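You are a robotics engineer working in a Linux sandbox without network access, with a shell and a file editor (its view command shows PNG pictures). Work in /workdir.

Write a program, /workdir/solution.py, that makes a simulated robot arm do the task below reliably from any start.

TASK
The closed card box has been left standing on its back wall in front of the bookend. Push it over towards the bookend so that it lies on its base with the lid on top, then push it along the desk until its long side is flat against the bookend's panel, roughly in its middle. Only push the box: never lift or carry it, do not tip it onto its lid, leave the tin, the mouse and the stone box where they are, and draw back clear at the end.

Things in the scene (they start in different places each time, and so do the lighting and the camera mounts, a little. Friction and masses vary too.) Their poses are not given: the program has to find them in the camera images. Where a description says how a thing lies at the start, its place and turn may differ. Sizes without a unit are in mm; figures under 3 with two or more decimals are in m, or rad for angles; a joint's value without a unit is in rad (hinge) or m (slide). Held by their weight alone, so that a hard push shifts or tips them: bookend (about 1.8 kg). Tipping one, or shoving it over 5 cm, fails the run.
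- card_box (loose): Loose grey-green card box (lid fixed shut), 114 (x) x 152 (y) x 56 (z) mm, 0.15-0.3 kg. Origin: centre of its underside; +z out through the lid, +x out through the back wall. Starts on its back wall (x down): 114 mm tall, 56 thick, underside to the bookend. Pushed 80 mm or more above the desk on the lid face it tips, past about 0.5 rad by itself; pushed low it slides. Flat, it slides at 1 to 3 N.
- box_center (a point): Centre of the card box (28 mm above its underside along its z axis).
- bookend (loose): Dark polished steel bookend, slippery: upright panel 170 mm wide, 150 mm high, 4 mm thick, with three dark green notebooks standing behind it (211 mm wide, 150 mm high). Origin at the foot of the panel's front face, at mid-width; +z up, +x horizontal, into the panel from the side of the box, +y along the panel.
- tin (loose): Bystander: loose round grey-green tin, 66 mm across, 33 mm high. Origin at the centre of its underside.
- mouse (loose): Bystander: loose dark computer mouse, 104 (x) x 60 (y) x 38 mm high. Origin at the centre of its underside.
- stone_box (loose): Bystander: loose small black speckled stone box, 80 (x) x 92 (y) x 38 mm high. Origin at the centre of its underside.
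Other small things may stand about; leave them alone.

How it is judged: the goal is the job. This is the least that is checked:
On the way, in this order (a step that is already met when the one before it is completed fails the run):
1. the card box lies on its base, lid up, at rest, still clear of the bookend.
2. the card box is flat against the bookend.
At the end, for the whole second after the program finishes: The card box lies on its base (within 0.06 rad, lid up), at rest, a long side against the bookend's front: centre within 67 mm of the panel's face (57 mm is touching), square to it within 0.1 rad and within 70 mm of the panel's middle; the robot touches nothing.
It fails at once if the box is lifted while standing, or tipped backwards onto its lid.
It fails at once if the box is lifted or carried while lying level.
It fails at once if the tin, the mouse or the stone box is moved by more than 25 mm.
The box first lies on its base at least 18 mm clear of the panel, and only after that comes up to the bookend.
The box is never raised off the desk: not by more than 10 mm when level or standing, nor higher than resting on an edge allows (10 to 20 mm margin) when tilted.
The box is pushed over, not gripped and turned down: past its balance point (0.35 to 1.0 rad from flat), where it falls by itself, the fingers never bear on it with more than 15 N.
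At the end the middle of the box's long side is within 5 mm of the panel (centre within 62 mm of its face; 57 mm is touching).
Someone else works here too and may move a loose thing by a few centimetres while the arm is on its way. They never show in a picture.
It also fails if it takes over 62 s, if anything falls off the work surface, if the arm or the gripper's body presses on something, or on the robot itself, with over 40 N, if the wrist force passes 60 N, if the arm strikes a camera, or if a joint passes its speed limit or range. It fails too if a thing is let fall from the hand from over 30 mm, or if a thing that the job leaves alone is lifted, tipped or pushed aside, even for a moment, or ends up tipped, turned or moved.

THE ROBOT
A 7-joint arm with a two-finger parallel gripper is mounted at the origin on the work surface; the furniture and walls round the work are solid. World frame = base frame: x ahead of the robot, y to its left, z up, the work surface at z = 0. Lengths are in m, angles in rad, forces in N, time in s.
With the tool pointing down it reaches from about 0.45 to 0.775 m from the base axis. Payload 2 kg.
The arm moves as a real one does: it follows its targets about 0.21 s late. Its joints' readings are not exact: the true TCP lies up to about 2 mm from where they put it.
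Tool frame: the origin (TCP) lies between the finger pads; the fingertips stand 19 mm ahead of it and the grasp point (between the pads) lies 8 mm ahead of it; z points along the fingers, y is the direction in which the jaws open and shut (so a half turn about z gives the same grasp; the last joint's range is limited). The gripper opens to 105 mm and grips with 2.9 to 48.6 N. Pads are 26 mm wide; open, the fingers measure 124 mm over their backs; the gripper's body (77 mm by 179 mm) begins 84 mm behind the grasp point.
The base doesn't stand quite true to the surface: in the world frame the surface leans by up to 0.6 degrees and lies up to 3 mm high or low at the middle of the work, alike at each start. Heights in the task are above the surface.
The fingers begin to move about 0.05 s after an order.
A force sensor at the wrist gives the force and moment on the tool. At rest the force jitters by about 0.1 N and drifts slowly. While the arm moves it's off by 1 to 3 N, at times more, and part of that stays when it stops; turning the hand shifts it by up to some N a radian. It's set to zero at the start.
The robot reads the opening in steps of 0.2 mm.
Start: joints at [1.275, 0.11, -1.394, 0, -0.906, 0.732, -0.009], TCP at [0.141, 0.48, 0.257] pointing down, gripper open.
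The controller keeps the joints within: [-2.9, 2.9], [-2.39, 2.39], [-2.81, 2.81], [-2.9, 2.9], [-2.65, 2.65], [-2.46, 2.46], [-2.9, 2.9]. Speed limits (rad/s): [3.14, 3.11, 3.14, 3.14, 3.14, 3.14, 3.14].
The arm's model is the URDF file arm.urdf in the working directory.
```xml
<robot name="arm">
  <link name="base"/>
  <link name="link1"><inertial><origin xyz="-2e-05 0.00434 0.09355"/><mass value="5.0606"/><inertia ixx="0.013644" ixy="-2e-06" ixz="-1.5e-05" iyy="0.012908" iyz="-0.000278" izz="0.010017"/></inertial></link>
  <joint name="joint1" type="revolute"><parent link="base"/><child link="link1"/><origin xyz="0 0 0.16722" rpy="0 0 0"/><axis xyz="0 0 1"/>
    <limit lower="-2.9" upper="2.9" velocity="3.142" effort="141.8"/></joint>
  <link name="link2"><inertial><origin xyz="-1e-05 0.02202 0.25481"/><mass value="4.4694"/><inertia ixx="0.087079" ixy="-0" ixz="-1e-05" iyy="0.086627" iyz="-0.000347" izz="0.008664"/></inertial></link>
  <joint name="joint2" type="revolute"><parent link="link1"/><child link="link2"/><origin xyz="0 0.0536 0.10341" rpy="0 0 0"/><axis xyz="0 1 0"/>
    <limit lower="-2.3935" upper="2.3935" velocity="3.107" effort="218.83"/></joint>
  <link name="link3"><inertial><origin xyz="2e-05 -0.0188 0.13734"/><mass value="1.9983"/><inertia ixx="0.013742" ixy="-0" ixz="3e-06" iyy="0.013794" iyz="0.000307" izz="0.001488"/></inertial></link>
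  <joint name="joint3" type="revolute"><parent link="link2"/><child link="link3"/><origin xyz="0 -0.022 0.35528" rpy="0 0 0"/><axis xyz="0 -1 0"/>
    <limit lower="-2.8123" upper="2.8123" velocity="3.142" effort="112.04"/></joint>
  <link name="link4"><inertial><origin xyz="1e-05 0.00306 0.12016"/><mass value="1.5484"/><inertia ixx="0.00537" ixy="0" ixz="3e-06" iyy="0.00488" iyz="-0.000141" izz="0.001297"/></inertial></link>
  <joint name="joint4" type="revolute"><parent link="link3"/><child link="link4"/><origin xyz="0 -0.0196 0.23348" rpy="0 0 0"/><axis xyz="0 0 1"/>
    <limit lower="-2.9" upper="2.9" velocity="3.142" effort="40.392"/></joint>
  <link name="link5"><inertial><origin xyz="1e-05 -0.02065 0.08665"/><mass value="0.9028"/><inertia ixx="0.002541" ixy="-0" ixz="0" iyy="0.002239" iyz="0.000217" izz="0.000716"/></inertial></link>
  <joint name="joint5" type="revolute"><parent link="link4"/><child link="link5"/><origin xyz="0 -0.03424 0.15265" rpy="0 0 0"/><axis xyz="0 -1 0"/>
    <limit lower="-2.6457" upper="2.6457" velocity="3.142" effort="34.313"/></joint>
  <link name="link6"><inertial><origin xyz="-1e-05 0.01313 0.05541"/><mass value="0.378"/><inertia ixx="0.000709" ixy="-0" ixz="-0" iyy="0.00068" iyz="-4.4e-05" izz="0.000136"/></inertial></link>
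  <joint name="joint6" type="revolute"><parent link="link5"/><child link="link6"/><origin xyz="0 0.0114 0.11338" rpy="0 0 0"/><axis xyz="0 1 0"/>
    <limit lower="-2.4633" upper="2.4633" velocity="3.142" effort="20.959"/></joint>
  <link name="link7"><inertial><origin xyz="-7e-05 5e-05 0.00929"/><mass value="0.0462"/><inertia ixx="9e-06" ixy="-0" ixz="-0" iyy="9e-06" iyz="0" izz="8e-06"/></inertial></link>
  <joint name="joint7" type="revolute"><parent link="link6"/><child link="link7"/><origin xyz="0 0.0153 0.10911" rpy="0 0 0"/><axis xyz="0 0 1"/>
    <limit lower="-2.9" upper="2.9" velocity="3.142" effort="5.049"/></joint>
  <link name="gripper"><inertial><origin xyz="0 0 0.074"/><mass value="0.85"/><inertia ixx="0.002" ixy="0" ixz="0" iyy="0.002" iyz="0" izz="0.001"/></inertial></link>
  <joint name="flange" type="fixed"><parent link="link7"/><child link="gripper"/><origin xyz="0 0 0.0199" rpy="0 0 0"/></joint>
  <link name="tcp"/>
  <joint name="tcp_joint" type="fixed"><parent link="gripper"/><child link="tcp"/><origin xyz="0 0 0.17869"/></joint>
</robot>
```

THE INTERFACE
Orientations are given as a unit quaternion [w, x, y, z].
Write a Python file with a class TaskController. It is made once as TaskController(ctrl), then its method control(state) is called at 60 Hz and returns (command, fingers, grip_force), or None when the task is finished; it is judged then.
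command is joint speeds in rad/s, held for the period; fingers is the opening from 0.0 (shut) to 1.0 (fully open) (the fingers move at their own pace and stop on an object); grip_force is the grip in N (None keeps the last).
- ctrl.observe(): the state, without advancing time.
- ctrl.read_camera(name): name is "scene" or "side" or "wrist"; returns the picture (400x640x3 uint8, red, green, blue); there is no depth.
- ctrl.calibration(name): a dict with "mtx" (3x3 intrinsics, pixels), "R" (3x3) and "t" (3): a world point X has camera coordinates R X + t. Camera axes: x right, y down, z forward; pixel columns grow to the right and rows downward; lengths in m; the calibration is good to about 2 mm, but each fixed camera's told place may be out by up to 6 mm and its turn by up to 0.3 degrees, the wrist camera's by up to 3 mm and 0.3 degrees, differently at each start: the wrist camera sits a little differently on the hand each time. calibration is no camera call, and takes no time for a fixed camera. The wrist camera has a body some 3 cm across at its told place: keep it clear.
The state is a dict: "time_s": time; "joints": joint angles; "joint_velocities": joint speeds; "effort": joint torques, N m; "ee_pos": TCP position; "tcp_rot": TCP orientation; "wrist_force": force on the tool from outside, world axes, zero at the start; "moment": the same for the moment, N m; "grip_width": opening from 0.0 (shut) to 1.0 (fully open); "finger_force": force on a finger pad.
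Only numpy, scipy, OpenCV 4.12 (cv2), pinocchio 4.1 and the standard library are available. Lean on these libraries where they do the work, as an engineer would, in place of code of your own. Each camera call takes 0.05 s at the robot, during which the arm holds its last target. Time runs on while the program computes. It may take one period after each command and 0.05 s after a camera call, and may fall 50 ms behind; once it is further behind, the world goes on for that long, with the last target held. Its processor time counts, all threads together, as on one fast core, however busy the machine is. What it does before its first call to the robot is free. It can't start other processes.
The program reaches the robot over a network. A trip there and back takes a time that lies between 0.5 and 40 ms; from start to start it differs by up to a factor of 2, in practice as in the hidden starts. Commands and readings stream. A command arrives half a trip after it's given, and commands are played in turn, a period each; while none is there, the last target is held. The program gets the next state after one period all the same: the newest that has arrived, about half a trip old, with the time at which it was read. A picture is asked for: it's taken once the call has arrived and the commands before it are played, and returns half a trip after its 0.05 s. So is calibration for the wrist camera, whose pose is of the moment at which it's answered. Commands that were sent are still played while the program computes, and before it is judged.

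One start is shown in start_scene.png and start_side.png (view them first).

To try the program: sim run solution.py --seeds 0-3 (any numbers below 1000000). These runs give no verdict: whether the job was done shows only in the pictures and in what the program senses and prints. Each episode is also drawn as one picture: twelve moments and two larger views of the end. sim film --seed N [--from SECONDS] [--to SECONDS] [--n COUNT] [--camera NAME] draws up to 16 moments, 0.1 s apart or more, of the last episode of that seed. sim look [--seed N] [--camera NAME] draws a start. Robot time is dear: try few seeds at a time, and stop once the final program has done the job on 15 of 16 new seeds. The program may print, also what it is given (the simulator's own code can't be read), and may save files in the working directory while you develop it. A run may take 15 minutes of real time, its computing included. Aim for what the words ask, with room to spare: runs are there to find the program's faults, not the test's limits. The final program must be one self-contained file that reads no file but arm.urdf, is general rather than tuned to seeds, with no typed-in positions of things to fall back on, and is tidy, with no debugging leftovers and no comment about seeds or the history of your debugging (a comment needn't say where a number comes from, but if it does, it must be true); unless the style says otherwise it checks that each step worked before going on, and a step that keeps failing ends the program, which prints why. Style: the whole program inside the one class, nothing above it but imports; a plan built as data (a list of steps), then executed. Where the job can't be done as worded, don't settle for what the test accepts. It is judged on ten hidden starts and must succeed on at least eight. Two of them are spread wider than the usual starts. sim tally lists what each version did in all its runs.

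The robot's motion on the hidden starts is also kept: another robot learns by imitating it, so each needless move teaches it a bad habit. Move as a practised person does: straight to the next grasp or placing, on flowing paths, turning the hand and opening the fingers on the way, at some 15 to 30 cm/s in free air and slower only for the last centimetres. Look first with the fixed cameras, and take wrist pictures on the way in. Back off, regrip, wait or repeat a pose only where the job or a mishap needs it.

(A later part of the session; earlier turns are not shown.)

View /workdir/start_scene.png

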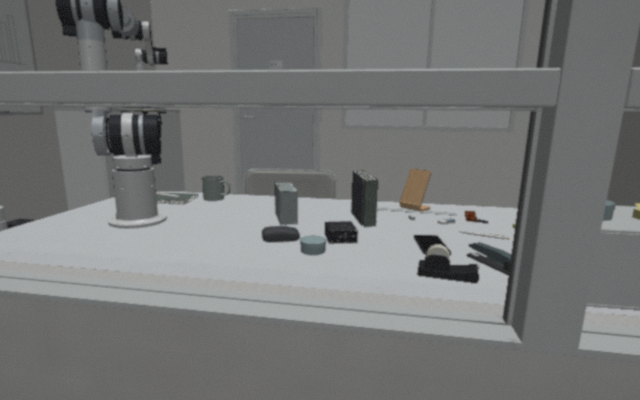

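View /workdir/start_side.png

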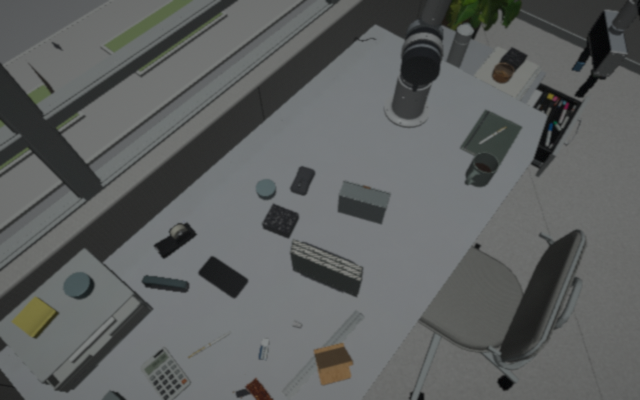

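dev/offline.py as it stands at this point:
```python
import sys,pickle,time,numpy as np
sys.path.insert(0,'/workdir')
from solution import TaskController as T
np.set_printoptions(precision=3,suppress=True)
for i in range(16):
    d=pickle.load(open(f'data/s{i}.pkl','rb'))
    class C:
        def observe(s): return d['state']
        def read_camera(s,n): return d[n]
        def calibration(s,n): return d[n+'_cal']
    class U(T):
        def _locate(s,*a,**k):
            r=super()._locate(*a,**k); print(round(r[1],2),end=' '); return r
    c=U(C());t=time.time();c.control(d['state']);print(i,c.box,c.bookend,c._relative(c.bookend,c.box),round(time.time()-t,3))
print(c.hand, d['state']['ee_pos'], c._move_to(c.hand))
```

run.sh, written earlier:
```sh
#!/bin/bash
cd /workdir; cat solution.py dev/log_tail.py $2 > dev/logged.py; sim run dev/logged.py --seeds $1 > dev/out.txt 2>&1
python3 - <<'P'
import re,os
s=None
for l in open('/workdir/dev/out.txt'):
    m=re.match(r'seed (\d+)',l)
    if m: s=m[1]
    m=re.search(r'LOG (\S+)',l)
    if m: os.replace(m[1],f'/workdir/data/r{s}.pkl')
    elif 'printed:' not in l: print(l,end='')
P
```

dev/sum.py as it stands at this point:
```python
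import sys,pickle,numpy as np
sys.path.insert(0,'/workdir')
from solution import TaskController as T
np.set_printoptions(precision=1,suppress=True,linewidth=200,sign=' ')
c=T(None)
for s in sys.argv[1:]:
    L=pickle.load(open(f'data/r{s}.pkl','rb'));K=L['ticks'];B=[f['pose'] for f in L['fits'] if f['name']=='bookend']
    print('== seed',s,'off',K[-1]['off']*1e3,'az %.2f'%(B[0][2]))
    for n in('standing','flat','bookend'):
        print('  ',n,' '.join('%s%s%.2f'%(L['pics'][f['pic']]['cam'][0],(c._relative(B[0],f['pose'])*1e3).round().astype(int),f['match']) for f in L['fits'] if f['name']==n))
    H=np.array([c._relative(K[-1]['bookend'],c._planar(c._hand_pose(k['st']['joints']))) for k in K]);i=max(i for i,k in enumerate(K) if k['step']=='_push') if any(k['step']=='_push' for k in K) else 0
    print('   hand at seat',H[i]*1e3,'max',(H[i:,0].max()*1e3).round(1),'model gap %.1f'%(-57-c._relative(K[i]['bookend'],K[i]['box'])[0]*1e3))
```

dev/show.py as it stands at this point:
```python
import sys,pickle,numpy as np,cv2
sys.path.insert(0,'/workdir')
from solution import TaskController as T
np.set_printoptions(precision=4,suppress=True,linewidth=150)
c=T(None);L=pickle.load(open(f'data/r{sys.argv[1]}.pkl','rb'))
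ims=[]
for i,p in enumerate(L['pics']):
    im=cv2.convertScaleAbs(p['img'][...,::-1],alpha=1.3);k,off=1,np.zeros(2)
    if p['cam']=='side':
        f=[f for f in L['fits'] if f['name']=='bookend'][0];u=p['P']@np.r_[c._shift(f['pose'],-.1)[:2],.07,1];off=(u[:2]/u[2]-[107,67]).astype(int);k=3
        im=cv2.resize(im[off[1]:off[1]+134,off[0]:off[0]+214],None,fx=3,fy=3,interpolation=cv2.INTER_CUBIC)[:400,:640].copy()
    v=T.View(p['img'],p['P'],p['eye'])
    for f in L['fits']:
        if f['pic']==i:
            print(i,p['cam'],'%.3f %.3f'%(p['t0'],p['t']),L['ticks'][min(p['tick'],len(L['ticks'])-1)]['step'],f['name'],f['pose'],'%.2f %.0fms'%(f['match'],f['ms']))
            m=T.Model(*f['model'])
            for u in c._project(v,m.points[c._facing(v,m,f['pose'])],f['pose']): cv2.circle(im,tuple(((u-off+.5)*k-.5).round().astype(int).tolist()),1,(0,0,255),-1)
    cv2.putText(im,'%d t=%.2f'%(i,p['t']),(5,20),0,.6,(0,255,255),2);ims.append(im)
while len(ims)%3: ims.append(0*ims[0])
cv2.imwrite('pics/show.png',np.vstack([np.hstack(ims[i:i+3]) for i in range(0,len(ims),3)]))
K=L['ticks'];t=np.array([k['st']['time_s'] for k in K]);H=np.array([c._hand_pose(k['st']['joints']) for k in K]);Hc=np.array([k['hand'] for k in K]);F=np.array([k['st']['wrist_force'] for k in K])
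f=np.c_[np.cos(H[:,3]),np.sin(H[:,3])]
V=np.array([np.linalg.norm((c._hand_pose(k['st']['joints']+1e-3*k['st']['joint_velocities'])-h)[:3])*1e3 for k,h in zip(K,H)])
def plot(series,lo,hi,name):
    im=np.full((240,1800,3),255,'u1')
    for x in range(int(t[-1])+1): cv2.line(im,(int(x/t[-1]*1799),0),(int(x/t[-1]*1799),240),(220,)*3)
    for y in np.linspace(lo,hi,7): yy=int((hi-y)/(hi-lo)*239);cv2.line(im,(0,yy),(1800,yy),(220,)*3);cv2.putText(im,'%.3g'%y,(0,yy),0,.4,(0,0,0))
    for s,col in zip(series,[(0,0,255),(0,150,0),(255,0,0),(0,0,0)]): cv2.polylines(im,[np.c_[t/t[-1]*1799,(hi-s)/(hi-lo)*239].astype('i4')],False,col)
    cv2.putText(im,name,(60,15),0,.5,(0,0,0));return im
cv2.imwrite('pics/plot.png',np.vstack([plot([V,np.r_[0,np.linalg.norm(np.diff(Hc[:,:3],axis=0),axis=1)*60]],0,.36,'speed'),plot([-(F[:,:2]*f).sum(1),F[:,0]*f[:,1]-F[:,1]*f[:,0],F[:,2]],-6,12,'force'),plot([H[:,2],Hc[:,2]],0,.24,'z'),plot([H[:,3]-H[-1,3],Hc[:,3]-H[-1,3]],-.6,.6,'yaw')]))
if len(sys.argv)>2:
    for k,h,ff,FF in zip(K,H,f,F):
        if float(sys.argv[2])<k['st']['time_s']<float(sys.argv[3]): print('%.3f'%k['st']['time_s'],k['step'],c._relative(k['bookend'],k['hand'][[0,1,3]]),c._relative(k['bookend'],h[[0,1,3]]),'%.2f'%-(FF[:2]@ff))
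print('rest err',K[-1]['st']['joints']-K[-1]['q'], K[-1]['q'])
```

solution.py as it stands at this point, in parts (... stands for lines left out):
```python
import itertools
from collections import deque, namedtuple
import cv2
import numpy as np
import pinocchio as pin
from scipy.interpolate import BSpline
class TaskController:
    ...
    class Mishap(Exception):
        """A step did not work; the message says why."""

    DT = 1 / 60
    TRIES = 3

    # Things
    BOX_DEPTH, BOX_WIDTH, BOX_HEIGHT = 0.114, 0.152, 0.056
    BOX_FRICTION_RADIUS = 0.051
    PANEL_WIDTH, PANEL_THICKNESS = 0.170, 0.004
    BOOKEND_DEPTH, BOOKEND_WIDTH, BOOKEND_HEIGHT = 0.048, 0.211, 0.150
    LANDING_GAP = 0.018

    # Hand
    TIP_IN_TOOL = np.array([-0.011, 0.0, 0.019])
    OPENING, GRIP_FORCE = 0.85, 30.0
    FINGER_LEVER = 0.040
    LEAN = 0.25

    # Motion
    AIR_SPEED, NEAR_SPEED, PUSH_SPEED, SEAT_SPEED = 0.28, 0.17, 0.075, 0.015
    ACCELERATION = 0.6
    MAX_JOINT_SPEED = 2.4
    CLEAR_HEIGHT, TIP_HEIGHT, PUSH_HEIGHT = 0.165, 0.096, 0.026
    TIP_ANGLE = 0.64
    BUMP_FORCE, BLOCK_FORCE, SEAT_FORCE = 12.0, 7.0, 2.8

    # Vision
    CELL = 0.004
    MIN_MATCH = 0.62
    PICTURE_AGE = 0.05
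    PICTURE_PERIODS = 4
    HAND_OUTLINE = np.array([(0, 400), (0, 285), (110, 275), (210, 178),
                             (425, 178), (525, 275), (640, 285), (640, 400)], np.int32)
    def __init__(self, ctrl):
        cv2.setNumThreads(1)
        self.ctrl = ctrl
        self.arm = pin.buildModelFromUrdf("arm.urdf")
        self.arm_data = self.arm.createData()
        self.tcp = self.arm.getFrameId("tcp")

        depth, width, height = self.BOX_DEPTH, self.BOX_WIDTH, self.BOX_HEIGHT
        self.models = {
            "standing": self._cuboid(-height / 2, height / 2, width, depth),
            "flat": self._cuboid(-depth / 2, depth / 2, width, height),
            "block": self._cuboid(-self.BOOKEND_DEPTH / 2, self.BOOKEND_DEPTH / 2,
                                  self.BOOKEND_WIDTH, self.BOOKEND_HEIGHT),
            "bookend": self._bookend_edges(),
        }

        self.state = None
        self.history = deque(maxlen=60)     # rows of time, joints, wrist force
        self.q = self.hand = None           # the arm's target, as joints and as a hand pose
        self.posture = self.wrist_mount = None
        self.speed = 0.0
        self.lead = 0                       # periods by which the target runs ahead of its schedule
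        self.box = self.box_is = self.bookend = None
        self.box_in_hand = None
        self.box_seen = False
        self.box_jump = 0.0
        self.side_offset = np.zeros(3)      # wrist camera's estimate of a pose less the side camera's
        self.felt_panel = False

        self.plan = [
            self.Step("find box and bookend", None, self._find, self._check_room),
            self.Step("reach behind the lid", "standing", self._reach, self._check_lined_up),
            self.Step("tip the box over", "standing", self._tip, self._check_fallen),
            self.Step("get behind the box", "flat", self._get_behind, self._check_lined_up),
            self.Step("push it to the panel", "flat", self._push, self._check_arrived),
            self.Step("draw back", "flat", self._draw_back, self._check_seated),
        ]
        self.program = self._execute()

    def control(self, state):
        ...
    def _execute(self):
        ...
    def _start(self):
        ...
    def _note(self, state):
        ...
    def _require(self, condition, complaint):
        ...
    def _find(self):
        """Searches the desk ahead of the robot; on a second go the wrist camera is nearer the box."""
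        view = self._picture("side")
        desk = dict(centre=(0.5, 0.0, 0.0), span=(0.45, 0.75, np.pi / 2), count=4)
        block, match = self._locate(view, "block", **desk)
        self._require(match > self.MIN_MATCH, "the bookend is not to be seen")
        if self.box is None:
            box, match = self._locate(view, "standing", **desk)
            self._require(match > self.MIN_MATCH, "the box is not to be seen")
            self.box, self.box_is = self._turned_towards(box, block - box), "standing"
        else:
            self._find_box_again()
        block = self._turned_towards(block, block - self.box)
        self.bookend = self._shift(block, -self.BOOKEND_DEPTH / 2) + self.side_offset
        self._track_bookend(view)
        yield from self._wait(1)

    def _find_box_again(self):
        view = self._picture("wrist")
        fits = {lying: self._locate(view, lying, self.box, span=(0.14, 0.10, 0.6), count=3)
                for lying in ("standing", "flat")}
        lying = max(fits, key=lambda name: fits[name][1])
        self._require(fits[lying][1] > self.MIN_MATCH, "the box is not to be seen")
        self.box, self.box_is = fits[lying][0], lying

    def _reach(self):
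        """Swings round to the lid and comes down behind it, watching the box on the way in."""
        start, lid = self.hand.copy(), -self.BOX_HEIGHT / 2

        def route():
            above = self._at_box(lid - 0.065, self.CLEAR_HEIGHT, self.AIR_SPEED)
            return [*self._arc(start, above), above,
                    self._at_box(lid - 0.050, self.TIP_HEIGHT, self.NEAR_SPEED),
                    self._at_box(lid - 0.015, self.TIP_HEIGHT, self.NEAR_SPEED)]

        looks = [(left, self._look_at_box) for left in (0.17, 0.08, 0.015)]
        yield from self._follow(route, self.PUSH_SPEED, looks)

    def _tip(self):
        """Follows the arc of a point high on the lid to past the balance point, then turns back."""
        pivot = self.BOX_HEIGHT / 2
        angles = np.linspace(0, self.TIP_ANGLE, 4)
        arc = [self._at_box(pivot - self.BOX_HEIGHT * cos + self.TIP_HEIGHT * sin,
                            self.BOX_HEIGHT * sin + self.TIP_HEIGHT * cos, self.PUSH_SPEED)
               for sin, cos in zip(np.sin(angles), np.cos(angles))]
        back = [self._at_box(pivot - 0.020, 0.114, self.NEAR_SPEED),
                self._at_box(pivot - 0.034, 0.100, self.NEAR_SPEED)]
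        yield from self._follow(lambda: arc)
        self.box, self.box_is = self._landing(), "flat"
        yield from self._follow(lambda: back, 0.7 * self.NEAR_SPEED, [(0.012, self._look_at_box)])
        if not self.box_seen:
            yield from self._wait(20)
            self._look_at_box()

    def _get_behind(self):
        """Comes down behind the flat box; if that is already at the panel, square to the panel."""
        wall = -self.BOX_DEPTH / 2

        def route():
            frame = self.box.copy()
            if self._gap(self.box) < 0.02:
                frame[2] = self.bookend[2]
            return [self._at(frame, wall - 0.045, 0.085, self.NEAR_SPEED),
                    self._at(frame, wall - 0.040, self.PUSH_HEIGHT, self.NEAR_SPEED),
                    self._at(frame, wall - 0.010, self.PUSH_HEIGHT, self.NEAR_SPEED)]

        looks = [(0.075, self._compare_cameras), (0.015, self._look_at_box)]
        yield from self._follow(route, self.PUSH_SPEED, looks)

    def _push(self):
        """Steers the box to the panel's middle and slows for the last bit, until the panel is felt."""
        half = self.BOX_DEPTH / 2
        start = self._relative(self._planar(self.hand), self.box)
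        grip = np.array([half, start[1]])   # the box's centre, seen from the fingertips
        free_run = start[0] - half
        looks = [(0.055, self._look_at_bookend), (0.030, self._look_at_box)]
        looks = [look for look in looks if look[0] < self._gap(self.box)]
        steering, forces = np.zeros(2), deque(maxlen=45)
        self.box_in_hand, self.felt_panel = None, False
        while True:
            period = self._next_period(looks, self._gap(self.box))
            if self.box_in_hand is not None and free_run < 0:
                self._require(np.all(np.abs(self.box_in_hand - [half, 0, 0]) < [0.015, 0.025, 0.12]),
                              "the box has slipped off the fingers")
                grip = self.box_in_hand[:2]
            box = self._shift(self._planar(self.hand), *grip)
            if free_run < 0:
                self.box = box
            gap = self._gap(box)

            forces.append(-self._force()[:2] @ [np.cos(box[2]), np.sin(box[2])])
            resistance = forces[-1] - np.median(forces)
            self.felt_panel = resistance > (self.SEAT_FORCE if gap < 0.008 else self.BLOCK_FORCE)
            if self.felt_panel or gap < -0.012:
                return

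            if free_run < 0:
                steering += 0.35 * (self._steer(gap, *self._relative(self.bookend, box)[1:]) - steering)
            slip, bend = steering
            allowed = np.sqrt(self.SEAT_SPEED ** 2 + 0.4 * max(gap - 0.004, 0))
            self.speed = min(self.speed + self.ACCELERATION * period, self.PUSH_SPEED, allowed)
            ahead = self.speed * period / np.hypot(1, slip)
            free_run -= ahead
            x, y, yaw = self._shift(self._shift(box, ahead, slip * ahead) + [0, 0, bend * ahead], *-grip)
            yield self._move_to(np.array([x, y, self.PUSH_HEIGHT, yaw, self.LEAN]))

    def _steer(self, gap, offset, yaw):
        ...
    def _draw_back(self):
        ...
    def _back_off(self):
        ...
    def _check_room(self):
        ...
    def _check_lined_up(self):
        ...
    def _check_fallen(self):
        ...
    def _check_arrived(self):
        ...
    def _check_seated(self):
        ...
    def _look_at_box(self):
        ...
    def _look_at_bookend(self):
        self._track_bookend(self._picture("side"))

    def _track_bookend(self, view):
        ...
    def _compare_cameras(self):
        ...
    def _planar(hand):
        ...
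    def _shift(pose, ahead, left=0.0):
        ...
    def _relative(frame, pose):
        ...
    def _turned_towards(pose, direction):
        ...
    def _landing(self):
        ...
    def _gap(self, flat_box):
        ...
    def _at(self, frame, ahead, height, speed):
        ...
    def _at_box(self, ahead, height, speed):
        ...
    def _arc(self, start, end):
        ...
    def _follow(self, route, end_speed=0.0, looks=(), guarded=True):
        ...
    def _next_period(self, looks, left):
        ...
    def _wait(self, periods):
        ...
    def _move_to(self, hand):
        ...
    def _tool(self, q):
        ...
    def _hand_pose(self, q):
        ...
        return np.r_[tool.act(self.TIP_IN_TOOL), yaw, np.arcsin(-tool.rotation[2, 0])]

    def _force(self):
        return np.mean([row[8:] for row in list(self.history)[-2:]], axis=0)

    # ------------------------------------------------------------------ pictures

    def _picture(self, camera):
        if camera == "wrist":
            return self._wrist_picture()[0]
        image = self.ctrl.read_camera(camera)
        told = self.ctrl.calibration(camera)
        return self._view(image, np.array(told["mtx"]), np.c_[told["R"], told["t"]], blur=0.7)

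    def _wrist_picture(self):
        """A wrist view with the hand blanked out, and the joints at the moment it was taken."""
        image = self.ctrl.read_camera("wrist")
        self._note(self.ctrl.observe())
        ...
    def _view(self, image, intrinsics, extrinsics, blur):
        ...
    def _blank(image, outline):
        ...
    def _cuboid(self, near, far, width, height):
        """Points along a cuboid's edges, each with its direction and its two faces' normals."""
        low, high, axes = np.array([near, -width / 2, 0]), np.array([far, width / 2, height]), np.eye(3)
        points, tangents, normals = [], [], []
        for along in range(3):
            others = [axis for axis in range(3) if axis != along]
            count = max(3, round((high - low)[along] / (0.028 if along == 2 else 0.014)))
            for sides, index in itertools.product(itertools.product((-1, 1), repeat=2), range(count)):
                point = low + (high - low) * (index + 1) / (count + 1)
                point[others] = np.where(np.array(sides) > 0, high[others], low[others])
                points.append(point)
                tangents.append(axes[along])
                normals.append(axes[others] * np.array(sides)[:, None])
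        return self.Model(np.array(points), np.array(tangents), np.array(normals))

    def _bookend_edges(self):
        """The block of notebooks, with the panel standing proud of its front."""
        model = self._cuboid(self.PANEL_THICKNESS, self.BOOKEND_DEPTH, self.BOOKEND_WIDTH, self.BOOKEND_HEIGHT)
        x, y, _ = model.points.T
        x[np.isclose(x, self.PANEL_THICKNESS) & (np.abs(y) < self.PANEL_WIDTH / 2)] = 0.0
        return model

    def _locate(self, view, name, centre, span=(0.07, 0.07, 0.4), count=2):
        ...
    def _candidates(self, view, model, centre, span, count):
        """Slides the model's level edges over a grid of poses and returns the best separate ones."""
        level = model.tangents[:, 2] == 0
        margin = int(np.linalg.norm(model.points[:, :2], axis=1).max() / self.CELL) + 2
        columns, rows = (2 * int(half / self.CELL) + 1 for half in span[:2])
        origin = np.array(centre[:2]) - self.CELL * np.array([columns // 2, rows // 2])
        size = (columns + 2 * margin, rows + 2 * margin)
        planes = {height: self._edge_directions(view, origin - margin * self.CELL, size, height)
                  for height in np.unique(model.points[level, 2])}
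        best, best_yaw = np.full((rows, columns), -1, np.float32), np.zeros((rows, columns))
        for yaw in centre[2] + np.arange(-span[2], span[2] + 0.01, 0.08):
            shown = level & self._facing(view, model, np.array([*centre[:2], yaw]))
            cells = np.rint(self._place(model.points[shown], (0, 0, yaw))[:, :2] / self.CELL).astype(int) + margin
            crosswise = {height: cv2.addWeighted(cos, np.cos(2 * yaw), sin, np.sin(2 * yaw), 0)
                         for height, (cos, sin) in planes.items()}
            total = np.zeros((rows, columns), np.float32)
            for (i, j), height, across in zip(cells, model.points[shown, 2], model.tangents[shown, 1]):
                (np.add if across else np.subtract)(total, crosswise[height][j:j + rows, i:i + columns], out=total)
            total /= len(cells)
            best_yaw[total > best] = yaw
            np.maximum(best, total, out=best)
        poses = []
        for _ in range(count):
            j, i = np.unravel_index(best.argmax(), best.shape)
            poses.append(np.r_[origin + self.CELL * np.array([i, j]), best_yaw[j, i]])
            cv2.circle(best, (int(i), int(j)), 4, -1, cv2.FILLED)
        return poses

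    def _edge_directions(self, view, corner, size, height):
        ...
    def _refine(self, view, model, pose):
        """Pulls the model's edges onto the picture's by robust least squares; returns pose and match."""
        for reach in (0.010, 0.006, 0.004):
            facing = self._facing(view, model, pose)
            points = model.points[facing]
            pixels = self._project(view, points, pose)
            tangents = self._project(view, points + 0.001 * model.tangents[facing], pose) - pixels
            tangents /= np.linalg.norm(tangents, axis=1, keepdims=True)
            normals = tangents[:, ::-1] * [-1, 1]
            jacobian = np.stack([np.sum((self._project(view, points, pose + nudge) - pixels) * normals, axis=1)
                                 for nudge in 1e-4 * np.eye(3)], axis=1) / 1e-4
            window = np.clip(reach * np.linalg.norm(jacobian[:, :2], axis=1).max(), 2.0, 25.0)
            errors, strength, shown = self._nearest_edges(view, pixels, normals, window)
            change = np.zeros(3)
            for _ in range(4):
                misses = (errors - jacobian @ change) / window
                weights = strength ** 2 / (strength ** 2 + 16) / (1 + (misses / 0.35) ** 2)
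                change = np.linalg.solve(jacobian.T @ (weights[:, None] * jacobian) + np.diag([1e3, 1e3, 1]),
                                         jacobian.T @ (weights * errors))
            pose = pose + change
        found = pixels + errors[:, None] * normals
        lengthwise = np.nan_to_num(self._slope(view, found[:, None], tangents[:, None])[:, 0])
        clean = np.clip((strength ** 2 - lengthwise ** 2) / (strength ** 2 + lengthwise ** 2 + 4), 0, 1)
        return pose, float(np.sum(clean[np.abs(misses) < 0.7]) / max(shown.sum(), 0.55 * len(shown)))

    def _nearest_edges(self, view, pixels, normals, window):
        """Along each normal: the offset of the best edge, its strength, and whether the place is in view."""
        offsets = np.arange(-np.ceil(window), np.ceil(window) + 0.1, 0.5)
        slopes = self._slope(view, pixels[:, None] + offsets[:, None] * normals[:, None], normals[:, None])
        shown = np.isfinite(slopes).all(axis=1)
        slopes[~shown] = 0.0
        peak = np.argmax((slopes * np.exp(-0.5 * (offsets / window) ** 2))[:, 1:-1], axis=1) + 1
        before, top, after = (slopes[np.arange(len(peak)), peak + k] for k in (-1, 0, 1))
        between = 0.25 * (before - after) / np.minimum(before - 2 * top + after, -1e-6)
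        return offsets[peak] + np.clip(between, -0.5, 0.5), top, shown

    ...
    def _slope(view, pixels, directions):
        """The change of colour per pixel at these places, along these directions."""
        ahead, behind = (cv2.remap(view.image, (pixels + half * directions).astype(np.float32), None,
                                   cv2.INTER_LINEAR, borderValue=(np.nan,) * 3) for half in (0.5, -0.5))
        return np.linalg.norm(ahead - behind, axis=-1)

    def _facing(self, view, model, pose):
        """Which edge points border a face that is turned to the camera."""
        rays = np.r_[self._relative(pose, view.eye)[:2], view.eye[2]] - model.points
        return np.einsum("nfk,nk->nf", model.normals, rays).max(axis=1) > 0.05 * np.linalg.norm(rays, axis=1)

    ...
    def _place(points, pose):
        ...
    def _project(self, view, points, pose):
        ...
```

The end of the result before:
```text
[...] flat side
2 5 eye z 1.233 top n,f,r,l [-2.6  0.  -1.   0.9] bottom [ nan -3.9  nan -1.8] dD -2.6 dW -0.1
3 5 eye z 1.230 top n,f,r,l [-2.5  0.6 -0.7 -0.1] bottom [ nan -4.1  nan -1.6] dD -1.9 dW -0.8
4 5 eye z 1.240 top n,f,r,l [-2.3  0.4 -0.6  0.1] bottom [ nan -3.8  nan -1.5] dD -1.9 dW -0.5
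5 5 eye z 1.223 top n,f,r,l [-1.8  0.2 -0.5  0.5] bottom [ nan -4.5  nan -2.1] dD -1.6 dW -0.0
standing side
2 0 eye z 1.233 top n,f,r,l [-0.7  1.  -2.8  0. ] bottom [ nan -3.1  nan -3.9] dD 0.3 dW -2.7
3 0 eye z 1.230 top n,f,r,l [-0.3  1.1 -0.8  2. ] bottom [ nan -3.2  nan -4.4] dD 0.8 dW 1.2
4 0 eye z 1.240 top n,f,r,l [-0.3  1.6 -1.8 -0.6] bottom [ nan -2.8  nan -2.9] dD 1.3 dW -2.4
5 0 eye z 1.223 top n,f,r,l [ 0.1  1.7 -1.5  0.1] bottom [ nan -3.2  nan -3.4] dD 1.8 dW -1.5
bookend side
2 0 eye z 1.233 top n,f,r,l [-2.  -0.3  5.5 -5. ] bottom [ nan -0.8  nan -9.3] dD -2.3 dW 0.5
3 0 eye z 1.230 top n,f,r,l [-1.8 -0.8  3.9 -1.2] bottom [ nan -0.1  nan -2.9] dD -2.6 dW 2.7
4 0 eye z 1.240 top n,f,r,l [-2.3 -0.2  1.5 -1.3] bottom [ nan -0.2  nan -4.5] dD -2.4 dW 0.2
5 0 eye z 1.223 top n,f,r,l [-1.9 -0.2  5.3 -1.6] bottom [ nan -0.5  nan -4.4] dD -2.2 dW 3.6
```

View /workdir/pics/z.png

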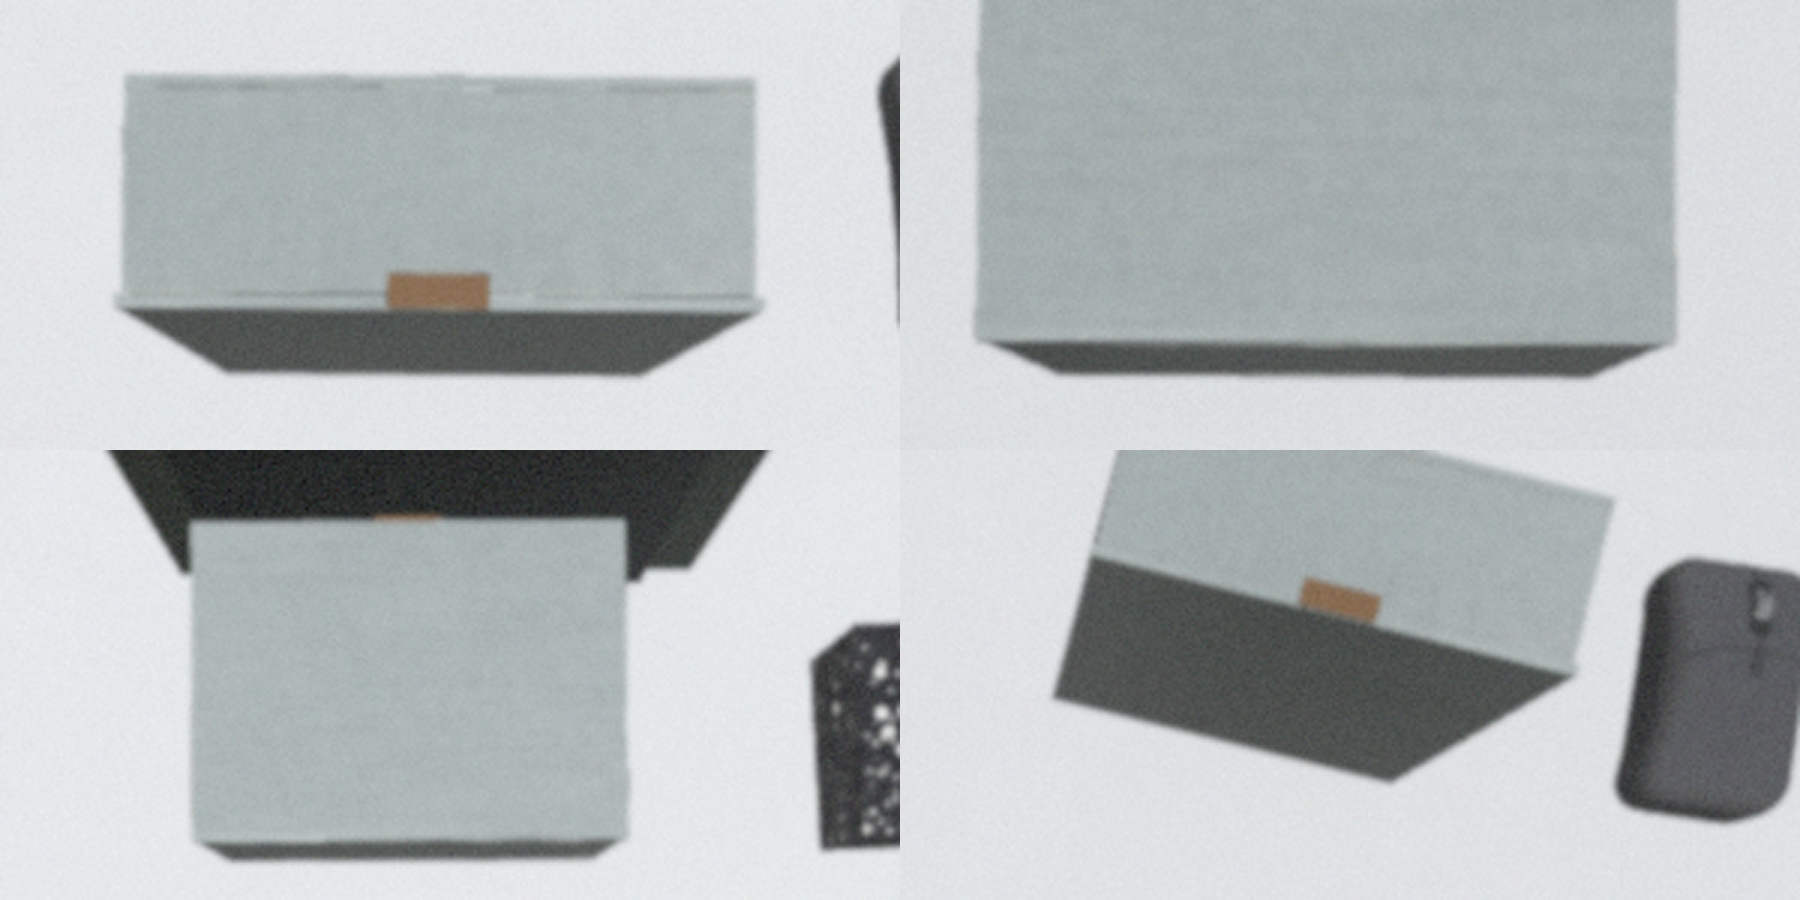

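```bash
cd /workdir; python3 - <<'E'
s=open('solution.py').read()
def rep(a,b):
    global s
    assert s.count(a)==1,a
    s=s.replace(a,b)
rep('''    BOX_FRICTION_RADIUS = 0.051
''','''    LID_SIZE, WALLS_SIZE = (0.112, 0.151), (0.110, 0.148)
    BOX_FRICTION_RADIUS = 0.051
''')
rep('''        depth, width, height = self.BOX_DEPTH, self.BOX_WIDTH, self.BOX_HEIGHT
''','')
rep('''self._cuboid(-height / 2, height / 2, width, depth),''','''self._cuboid(-self.BOX_HEIGHT / 2, self.BOX_HEIGHT / 2, self.WALLS_SIZE[1], self.LID_SIZE[0]),''')
rep('''self._cuboid(-depth / 2, depth / 2, width, height),''','''self._flat_box_edges(),''')
rep('''    def _bookend_edges(self):''','''    def _flat_box_edges(self):
        """The lid's rim above, the slightly smaller outline of the walls below."""
        depth, width = self.LID_SIZE
        model = self._cuboid(-depth / 2, depth / 2, width, self.BOX_HEIGHT)
        model.points[model.points[:, 2] < self.BOX_HEIGHT, :2] *= np.divide(self.WALLS_SIZE, self.LID_SIZE)
        return model

    def _bookend_edges(self):''')
rep('''            facing = self._facing(view, model, pose)
            points = model.points[facing]
''','''            faces = self._facing(view, model, pose)
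            facing = faces.any(axis=1)
            points = model.points[facing]
''')
rep('''            errors, strength, shown = self._nearest_edges(view, pixels, normals, window)
''','''            walled = (faces[:, 0] & (model.tangents[:, 2] == 0))[facing]
            onto_wall = self._project(view, points + np.where(points[:, 2:] > 0, -1, 1) * [0, 0, 0.001], pose) - pixels
            darker = walled * np.sign(np.sum(onto_wall * normals, axis=1))
            errors, strength, shown = self._nearest_edges(view, pixels, normals, darker, window)
''')
rep('''        lengthwise = np.nan_to_num(self._slope(view, found[:, None], tangents[:, None])[:, 0])
''','''        lengthwise = np.linalg.norm(np.nan_to_num(self._slope(view, found[:, None], tangents[:, None])), axis=(1, 2))
''')
rep('''    def _nearest_edges(self, view, pixels, normals, window):
        """Along each normal: the offset of the best edge, its strength, and whether the place is in view."""
''','''    def _nearest_edges(self, view, pixels, normals, darker, window):
        """Along each normal: the offset of the best edge, its strength, and whether the place is in view.

        Walls look darker than tops and than the desk; darker gives the side a wall is on, or 0.
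        """
''')
rep('''        slopes = self._slope(view, pixels[:, None] + offsets[:, None] * normals[:, None], normals[:, None])
''','''        colours = self._slope(view, pixels[:, None] + offsets[:, None] * normals[:, None], normals[:, None])
        slopes = np.linalg.norm(colours, axis=2) * np.where(darker[:, None] * colours.sum(axis=2) > 0, 0.15, 1.0)
''')
rep('''        return np.linalg.norm(ahead - behind, axis=-1)''','''        return ahead - behind''')
rep('''        """Which edge points border a face that is turned to the camera."""''','''        """For each edge point, which of its two faces are turned to the camera."""''')
rep('''rays).max(axis=1) > 0.05 * np.linalg.norm(rays, axis=1)''','''rays) > 0.05 * np.linalg.norm(rays, axis=1, keepdims=True)''')
rep('''np.array([*centre[:2], yaw]))''','''np.array([*centre[:2], yaw])).any(axis=1)''')
rep('''each with its direction and its two faces' normals."""''','''each with its direction and its two faces' normals, a wall's first."""''')
open('solution.py','w').write(s)
E
sed -i "s/c._facing(v,m,f\['pose'\])/&.any(1)/" dev/show.py
cat > dev/replay.py <<'E'
import sys,pickle,numpy as np,cv2
sys.path.insert(0,'/workdir')
from solution import TaskController as T
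np.set_printoptions(precision=1,suppress=True,linewidth=200)
c=T(None);rng=np.random.default_rng(0)
for s in sys.argv[1:]:
    L=pickle.load(open(f'data/r{s}.pkl','rb'));B=[f['pose'] for f in L['fits'] if f['name']=='bookend'][0];print('== seed',s)
    for n in('standing','flat','bookend'):
        o=[]
        for f in [f for f in L['fits'] if f['name']==n and f['match']>.5][:9]:
            p=L['pics'][f['pic']];w=p['cam']=='wrist'
            v=T.View(cv2.GaussianBlur(p['img'].astype('f4'),(0,0),1.2 if w else .7),p['P'],p['eye'])
            if w: c._blank(v.image,c.HAND_OUTLINE)
            elif n=='flat': c._blank(v.image,cv2.convexHull(c._project(v,c.models['bookend'].points,B).astype('i4')))
            R=[c._locate(v,n,f['pose']+rng.uniform(-1,1,3)*[.04,.04,.2]) for _ in range(12)]
            P=np.array([c._relative(B,r[0]) for r in R])*1e3
            o.append('%s%s±%s %.2f'%(p['cam'][0],np.median(P,0).round().astype(int),np.abs(P-np.median(P,0)).max(0).round().astype(int),min(r[1] for r in R)))
        print('  ',n,' | '.join(o))
E
python3 dev/replay.py 2 3 4 5; python3 dev/offline.py
```

```text
== seed 2
   standing s[-241    9 -264]±[0 0 3] 0.95 | w[-247   -2 -270]±[0 0 2] 0.93 | w[-248   -2 -259]±[0 0 1] 0.97 | w[-247    0 -256]±[0 0 1] 0.97
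   flat w[-168  -22 -254]±[0 0 0] 0.91 | s[-161  -13 -268]±[0 0 5] 0.93 | w[-168  -21 -255]±[0 0 1] 0.98 | w[-98 -16   7]±[9 0 1] 0.91 | w[-63 -15   4]±[0 0 0] 0.98
   bookend s[ 0 -7  1]±[0 8 3] 0.73 | s[ 0 -7  0]±[0 7 4] 0.71 | s[ 0 -7  0]±[0 7 3] 0.72 | s[ 0 -6  0]±[0 5 6] 0.70
== seed 3
   standing s[-257   -4 -195]±[0 0 2] 0.92 | w[-260   -3 -188]±[0 0 1] 0.90 | w[-261   -6 -192]±[0 0 0] 0.97 | w[-261   -5 -192]±[0 0 0] 0.97
   flat w[-181  -21 -193]±[0 0 1] 0.90 | s[-176  -22 -203]±[0 0 1] 0.92 | w[-180  -21 -196]±[0 0 0] 0.99 | w[-95  -5   6]±[4 0 4] 0.74 | w[-60   1   3]±[0 0 0] 0.98
   bookend s[ 0  1 -1]±[0 6 2] 0.75 | s[0 1 0]±[0 6 3] 0.76 | s[0 0 1]±[0 5 3] 0.75 | s[ 0 -2  1]±[0 3 2] 0.67
== seed 4
   standing s[-242  -10 -189]±[0 0 2] 0.93 | w[-246    0 -186]±[0 0 1] 0.98 | w[-246   -2 -181]±[0 0 1] 0.97 | w[-246   -4 -181]±[0 0 0] 0.98
   flat w[-166  -20 -182]±[0 0 1] 0.91 | s[-162  -26 -189]±[0 0 1] 0.92 | w[-164  -20 -182]±[0 0 1] 0.99 | w[-96   0  16]±[ 6  0 26] 0.72 | w[-60   9   8]±[0 0 0] 0.97 | w[-60   9   7]±[0 0 0] 0.97 | s[-56   3  -7]±[0 0 1] 0.77 | w[-60   9   7]±[0 0 0] 0.98 | w[-60   9   9]±[0 0 1] 0.97
   bookend s[0 0 0]±[0 5 3] 0.71 | s[0 0 0]±[0 4 2] 0.71 | s[ 0  0 -1]±[0 4 2] 0.73 | s[0 0 1]±[0 4 4] 0.72 | s[0 0 1]±[0 6 4] 0.72 | s[0 0 1]±[0 6 4] 0.71 | s[0 0 1]±[0 6 3] 0.71 | s[0 0 1]±[0 7 5] 0.71 | s[0 0 0]±[0 5 3] 0.71
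== seed 5
   standing s[-259   -7 -266]±[0 0 1] 0.93 | w[-256   -4 -267]±[0 0 1] 0.93 | w[-257   -5 -262]±[0 0 0] 0.98 | w[-257   -6 -264]±[0 1 2] 0.98
   flat w[-176  -29 -263]±[0 0 0] 0.90 | s[-178  -30 -264]±[0 0 1] 0.93 | w[-175  -29 -265]±[0 0 0] 0.99 | w[-90 -10  34]±[ 2  0 38] 0.75 | w[-55   0   0]±[0 0 1] 0.98
   bookend s[0 1 1]±[0 8 4] 0.73 | s[0 1 1]±[0 8 4] 0.75 | s[ 0 -5  1]±[0 7 4] 0.70 | s[ 0 -3  3]±[0 4 2] 0.75
0.77 0.97 0.73 0 [ 0.48  -0.065 -0.7  ] [ 0.629 -0.25  -0.842] [-0.238  0.012  0.142] 0.103
0.89 0.96 0.92 1 [ 0.41  -0.205 -0.29 ] [ 0.656 -0.256 -0.233] [-0.252 -0.008 -0.057] 0.1
0.73 0.96 0.76 2 [ 0.397 -0.276 -1.056] [ 0.554 -0.459 -0.791] [-0.241  0.017 -0.265] 0.097
0.77 0.92 0.77 3 [ 0.355 -0.31  -0.668] [ 0.585 -0.425 -0.472] [-0.257 -0.003 -0.196] 0.099
0.75 0.93 0.74 4 [ 0.494 -0.164 -0.986] [ 0.668 -0.334 -0.799] [-0.242 -0.006 -0.187] 0.094
0.75 0.92 0.76 5 [ 0.412 -0.2   -0.93 ] [ 0.617 -0.359 -0.663] [-0.259 -0.    -0.267] 0.097
0.79 0.92 0.81 6 [ 0.395 -0.217 -0.698] [ 0.581 -0.354 -0.603] [-0.231  0.006 -0.095] 0.097
0.88 0.97 0.91 7 [ 0.472 -0.089 -0.51 ] [ 0.659 -0.259 -0.702] [-0.252  0.009  0.192] 0.097
0.88 0.96 0.9 8 [ 0.384 -0.223 -0.411] [ 0.609 -0.291 -0.333] [-0.235 -0.009 -0.077] 0.101
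0.84 0.93 0.89 9 [ 0.414 -0.248 -0.082] [ 0.635 -0.338 -0.343] [-0.239  0.01   0.261] 0.1
0.77 0.98 0.81 10 [ 0.42  -0.121 -0.54 ] [ 0.625 -0.264 -0.751] [-0.247 -0.035  0.211] 0.102
0.81 0.95 0.75 11 [ 0.476 -0.027 -1.044] [ 0.63  -0.235 -0.824] [-0.257  0.028 -0.22 ] 0.101
0.78 0.93 0.8 12 [ 0.42  -0.158 -0.952] [ 0.618 -0.312 -0.727] [-0.25  -0.016 -0.225] 0.096
0.89 0.91 0.92 13 [ 0.49  -0.023 -0.972] [ 0.674 -0.209 -0.681] [-0.26   0.028 -0.291] 0.098
0.81 0.97 0.83 14 [ 0.321 -0.38  -0.156] [ 0.554 -0.443 -0.282] [-0.241 -0.004  0.127] 0.096
0.86 0.9 0.9 15 [ 0.469  0.007 -0.91 ] [ 0.653 -0.154 -0.824] [-0.244 -0.026 -0.086] 0.123
[ 0.144  0.49   0.238  1.284 -0.001] [0.141 0.479 0.257] [ 0.005  0.    -0.    -0.005  0.    -0.     0.004]
```

```bash
cd /workdir; cat > dev/bw.py <<'E'
import sys,pickle,numpy as np,cv2
sys.path.insert(0,'/workdir')
from solution import TaskController as T
rng=np.random.default_rng(0);V=[]
for i in range(16):
    d=pickle.load(open(f'data/s{i}.pkl','rb'))
    class C:
        def observe(s): return d['state']
        def read_camera(s,n): return d[n]
        def calibration(s,n): return d[n+'_cal']
    c=T(C());c.control(d['state']);V.append((c._picture('side'),c.bookend))
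for w in(.211,.207,.204,.2):
  for dp in(.048,.046):
    T.BOOKEND_WIDTH=w;T.BOOKEND_DEPTH=dp;c=T(None);S=[];M=[]
    for v,b in V:
        R=[c._locate(v,'bookend',b+rng.uniform(-1,1,3)*[.03,.03,.1]) for _ in range(8)];P=np.array([c._relative(b,r[0]) for r in R]);S.append(np.r_[np.ptp(P,axis=0),P.mean(0)]);M+=[r[1] for r in R]
    print(w,dp,(np.mean(S,0)*1e3).round(1),np.mean(M).round(2),np.min(M).round(2))
E
python3 dev/bw.py
```

```text
0.211 0.048 [ 0.2  3.9  3.4 -0.   0.5 -0.4] 0.83 0.73
0.211 0.046 [ 0.1  2.9  2.9  1.6  0.2 -1.1] 0.85 0.75
0.207 0.048 [0.2 2.5 3.6 0.1 0.5 0.8] 0.84 0.74
0.207 0.046 [ 0.1  1.6  2.8  1.6  0.1 -0.2] 0.86 0.77
0.204 0.048 [0.1 1.7 3.6 0.1 0.2 1.2] 0.85 0.78
0.204 0.046 [0.1 1.1 2.6 1.6 0.2 0.4] 0.86 0.81
0.2 0.048 [ 0.2  2.3  4.6  0.2 -0.2  2.5] 0.82 0.77
0.2 0.046 [0.1 2.2 3.2 1.7 0.3 2.5] 0.82 0.78
```

```bash
cd /workdir; python3 - <<'E'
s=open('solution.py').read()
def rep(a,b):
    global s
    assert s.count(a)==1,a
    s=s.replace(a,b)
rep("BOOKEND_HEIGHT = 0.048, 0.211, 0.150","BOOKEND_HEIGHT = 0.047, 0.204, 0.150     # the staggered notebooks as one block")
rep("[-0.011, 0.0, 0.019]","[-0.010, 0.0, 0.019]")
rep("        self.box_jump = 0.0\n","")
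rep('''        grip = np.array([half, start[1]])   # the box's centre, seen from the fingertips
        free_run = start[0] - half
        looks = [(0.055, self._look_at_bookend), (0.030, self._look_at_box)]
''','''        free_run, aside = start[0] - half, start[1]
        looks = [(0.060, self._look_at_bookend), (0.038, self._look_at_box)]
''')
rep("deque(maxlen=45)","deque(maxlen=24)")
rep('''                self._require(np.all(np.abs(self.box_in_hand - [half, 0, 0]) < [0.015, 0.025, 0.12]),
                              "the box has slipped off the fingers")
                grip = self.box_in_hand[:2]
            box = self._shift(self._planar(self.hand), *grip)
            if free_run < 0:
                self.box = box
''','''                _, aside, turn = self.box_in_hand
                self._require(abs(aside) < 0.025 and abs(turn) < 0.15, "the box has slipped off the fingers")
            box = self._shift(self._planar(self.hand), half, aside)
            if free_run < 0:
                self.box = box
''')
rep("gap < -0.012","gap < -0.014")
rep("max(gap - 0.004, 0)","max(gap - 0.002, 0)")
rep("[0, 0, bend * ahead], *-grip)","[0, 0, bend * ahead], -half, -aside)")
rep("12.0, 7.0, 2.8","12.0, 7.0, 3.0")
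rep('''    def _picture(self, camera):
        if camera == "wrist":
            return self._wrist_picture()[0]
        image = self.ctrl.read_camera(camera)
        told = self.ctrl.calibration(camera)
''','''    def _side_picture(self):
        image = self.ctrl.read_camera("side")
        told = self.ctrl.calibration("side")
''')
s=s.replace('self._picture("side")','self._side_picture()')
rep('view = self._picture("wrist")','view, _ = self._wrist_picture()')
rep("(0.012, self._look_at_box)","(0.018, self._look_at_box)")
rep("(0.17, 0.08, 0.015)","(0.19, 0.10, 0.022)")
rep("[(0.075, self._compare_cameras), (0.015, self._look_at_box)]","[(0.070, self._compare_cameras), (0.022, self._look_at_box)]")
open('solution.py','w').write(s)
E
dev/run.sh 6-13 | grep -v drawn; python3 dev/sum.py 6 7 8 9 10 11 12 13
```

```text
seed 6: ran (10.01 s, 0.13 s of it while the program computed)
  peaks (forces smoothed over 0.04 s; joint_speed as a share of its limit): {'wrist_N': 9.62, 'joint_speed': 0.29}
    The box is 0.1 mm from the panel, -0 mm off its middle and -0.000 rad off square; the panel was felt.
    Done: the box lies lid up against the bookend.
seed 7: ran (10.0 s, 0.13 s of it while the program computed)
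  peaks (forces smoothed over 0.04 s; joint_speed as a share of its limit): {'wrist_N': 10.76, 'joint_speed': 0.26}
    The box is 0.5 mm from the panel, -0 mm off its middle and 0.006 rad off square; the panel was felt.
    Done: the box lies lid up against the bookend.
seed 8: ran (10.19 s, 0.12 s of it while the program computed)
  peaks (forces smoothed over 0.04 s; joint_speed as a share of its limit): {'wrist_N': 9.9, 'joint_speed': 0.3}
    The box is 0.3 mm from the panel, -1 mm off its middle and 0.001 rad off square; the panel was felt.
    Done: the box lies lid up against the bookend.
seed 9: ran (10.54 s, 0.12 s of it while the program computed)
  peaks (forces smoothed over 0.04 s; joint_speed as a share of its limit): {'wrist_N': 10.57, 'joint_speed': 0.45}
    The box is -0.1 mm from the panel, 1 mm off its middle and 0.005 rad off square; the panel was felt.
    Done: the box lies lid up against the bookend.
seed 10: ran (9.99 s, 0.12 s of it while the program computed)
  peaks (forces smoothed over 0.04 s; joint_speed as a share of its limit): {'wrist_N': 11.85, 'joint_speed': 0.3}
    The box is 0.4 mm from the panel, 1 mm off its middle and 0.002 rad off square; the panel was felt.
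    Done: the box lies lid up against the bookend.
seed 11: ran (9.78 s, 0.12 s of it while the program computed)
  peaks (forces smoothed over 0.04 s; joint_speed as a share of its limit): {'wrist_N': 13.35, 'joint_speed': 0.31}
    The box is 2.0 mm from the panel, 1 mm off its middle and 0.003 rad off square; the panel was felt.
    Done: the box lies lid up against the bookend.
seed 12: ran (9.95 s, 0.12 s of it while the program computed)
  peaks (forces smoothed over 0.04 s; joint_speed as a share of its limit): {'wrist_N': 12.73, 'joint_speed': 0.43}
    The box is 1.8 mm from the panel, 1 mm off its middle and 0.002 rad off square; the panel was felt.
    Done: the box lies lid up against the bookend.
seed 13: ran (9.7 s, 0.11 s of it while the program computed)
  peaks (forces smoothed over 0.04 s; joint_speed as a share of its limit): {'wrist_N': 14.57, 'joint_speed': 0.35}
    The box is 1.9 mm from the panel, -0 mm off its middle and 0.007 rad off square; the panel was felt.
    Done: the box lies lid up against the bookend.
8 run
== seed 6 off [-5.6 -4.9  0. ] az -0.61
   standing s[-232    6  -89]0.93 w[-232    0  -90]0.90 w[-233    0  -89]0.97 w[-234   -1  -88]0.97
   flat w[-150  -10  -88]0.89 s[-148   -3 -101]0.93 w[-150   -9  -87]0.98 w[-107   -9    1]0.90 w[-59  -7   1]0.99
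   bookend s[ 0  0  0]0.83 s[ 0 -1 -1]0.83 s[ 0  0 -1]0.83 s[ 0  0  1]0.82
   hand at seat [-113.8   -0.5   -1.9] max -113.6 model gap -2.5
== seed 7 off [ 2.3  0.4  0. ] az -0.70
   standing s[-253   11  188]0.97 w[-251   15  196]0.93 w[-252   14  197]0.98 w[-252   14  199]0.98
   flat w[-169   29  203]0.90 s[-170   27  190]0.98 w[-169   29  200]0.98 w[-92  11 -22]0.74 w[-56   2   5]0.98
   bookend s[ 0  0  0]0.90 s[ 0  1 -2]0.89 s[ 0  0  1]0.90 s[ 0  1 -1]0.88
   hand at seat [-113.8   -0.     1.3] max -113.7 model gap -3.5
== seed 8 off [-0.4  5.6  0. ] az -0.33
   standing s[-236   -9  -78]0.98 w[-238   -5  -68]0.98 w[-238   -5  -74]0.96 w[-238   -4  -73]0.98
   flat w[-154  -11  -79]0.90 s[-152  -17  -87]0.98 w[-154  -11  -80]0.99 w[-108   -1   -6]0.90 w[-60   4   1]0.99
   bookend s[ 0  0  0]0.93 s[ 0  0  0]0.93 s[ 0  0  1]0.84 s[ 0  0  0]0.92
   hand at seat [-113.7   -2.3    1.6] max -113.5 model gap -2.7
== seed 9 off [ 0.7 -0.7  0. ] az -0.34
   standing s[-240   11  257]0.93 w[-238    8  255]0.98 w[-239    7  254]0.85 w[-239   10  254]0.97
   flat w[-158   31  253]0.90 s[-159   31  242]0.97 w[-159   31  253]0.98 w[-101   20 -196]0.91 w[-56   1   2]0.98
   bookend s[ 0  0  0]0.92 s[ 0  0 -2]0.92 s[ 0  0  1]0.91 s[ 0  0 -2]0.91
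   hand at seat [-114.6    0.2    3. ] max -114.5 model gap -2.4
== seed 10 off [ 2.3 -2.8  0. ] az -0.75
   standing s[-248  -32  211]0.98 w[-244  -30  213]0.89 w[-245  -29  219]0.96 w[-243  -32  215]0.97
   flat w[-162  -16  221]0.91 s[-166  -16  208]0.98 w[-162  -15  216]0.98 w[-85  -7   7]0.66 w[-54   0   2]0.98
   bookend s[ 0  0  0]0.82 s[ 0  0  0]0.82 s[ 0  0  0]0.81 s[ 0  0  0]0.80
   hand at seat [-112.8    1.7    0.1] max -112.6 model gap -3.9
== seed 11 off [-3.7  4.4  0. ] az -0.82
   standing s[-258   27 -220]0.95 w[-262   25 -228]0.97 w[-264   26 -220]0.96 w[-264   28 -220]0.99
   flat w[-181    8 -217]0.91 s[-176    8 -220]0.94 w[-182    9 -220]0.99 w[-101    5    1]0.69 w[-65   1   2]0.98
   bookend s[ 0  0  0]0.81 s[ 0 -1  0]0.90 s[ 0  0  0]0.82 s[ 0 -1 -1]0.87
   hand at seat [-113.4   -0.7    0.9] max -113.2 model gap -3.8
== seed 12 off [ 3.2  1.8 -0. ] az -0.73
   standing s[-251  -16 -226]0.92 w[-250  -10 -238]0.93 w[-251  -10 -229]0.97 w[-251  -11 -227]0.98
   flat w[-170  -31 -229]0.89 s[-171  -35 -225]0.93 w[-171  -31 -226]0.98 w[-100  -13  151]0.90 w[-58   3   1]0.99
   bookend s[ 0  0  0]0.83 s[ 0 -1  0]0.83 s[ 0 -1 -2]0.80 s[ 0 -2 -1]0.89
   hand at seat [-116.6    0.7    2.6] max -116.4 model gap -0.1
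== seed 13 off [ 6.4  0.6  0. ] az -0.68
   standing s[-261   27 -291]0.91 w[-254   31 -294]0.97 w[-255   32 -291]0.98 w[-256   32 -290]0.97
   flat w[-176    6 -289]0.89 s[-181    2 -295]0.94 w[-176    7 -290]0.99 w[-99   6  -1]0.95 w[-55   4   6]0.99
   bookend s[ 0  0  0]0.91 s[ 0  0  0]0.91 s[ 0  0  4]0.86 s[ 0  0  0]0.89
   hand at seat [-116.2   -1.4    4. ] max -115.9 model gap -1.3
```

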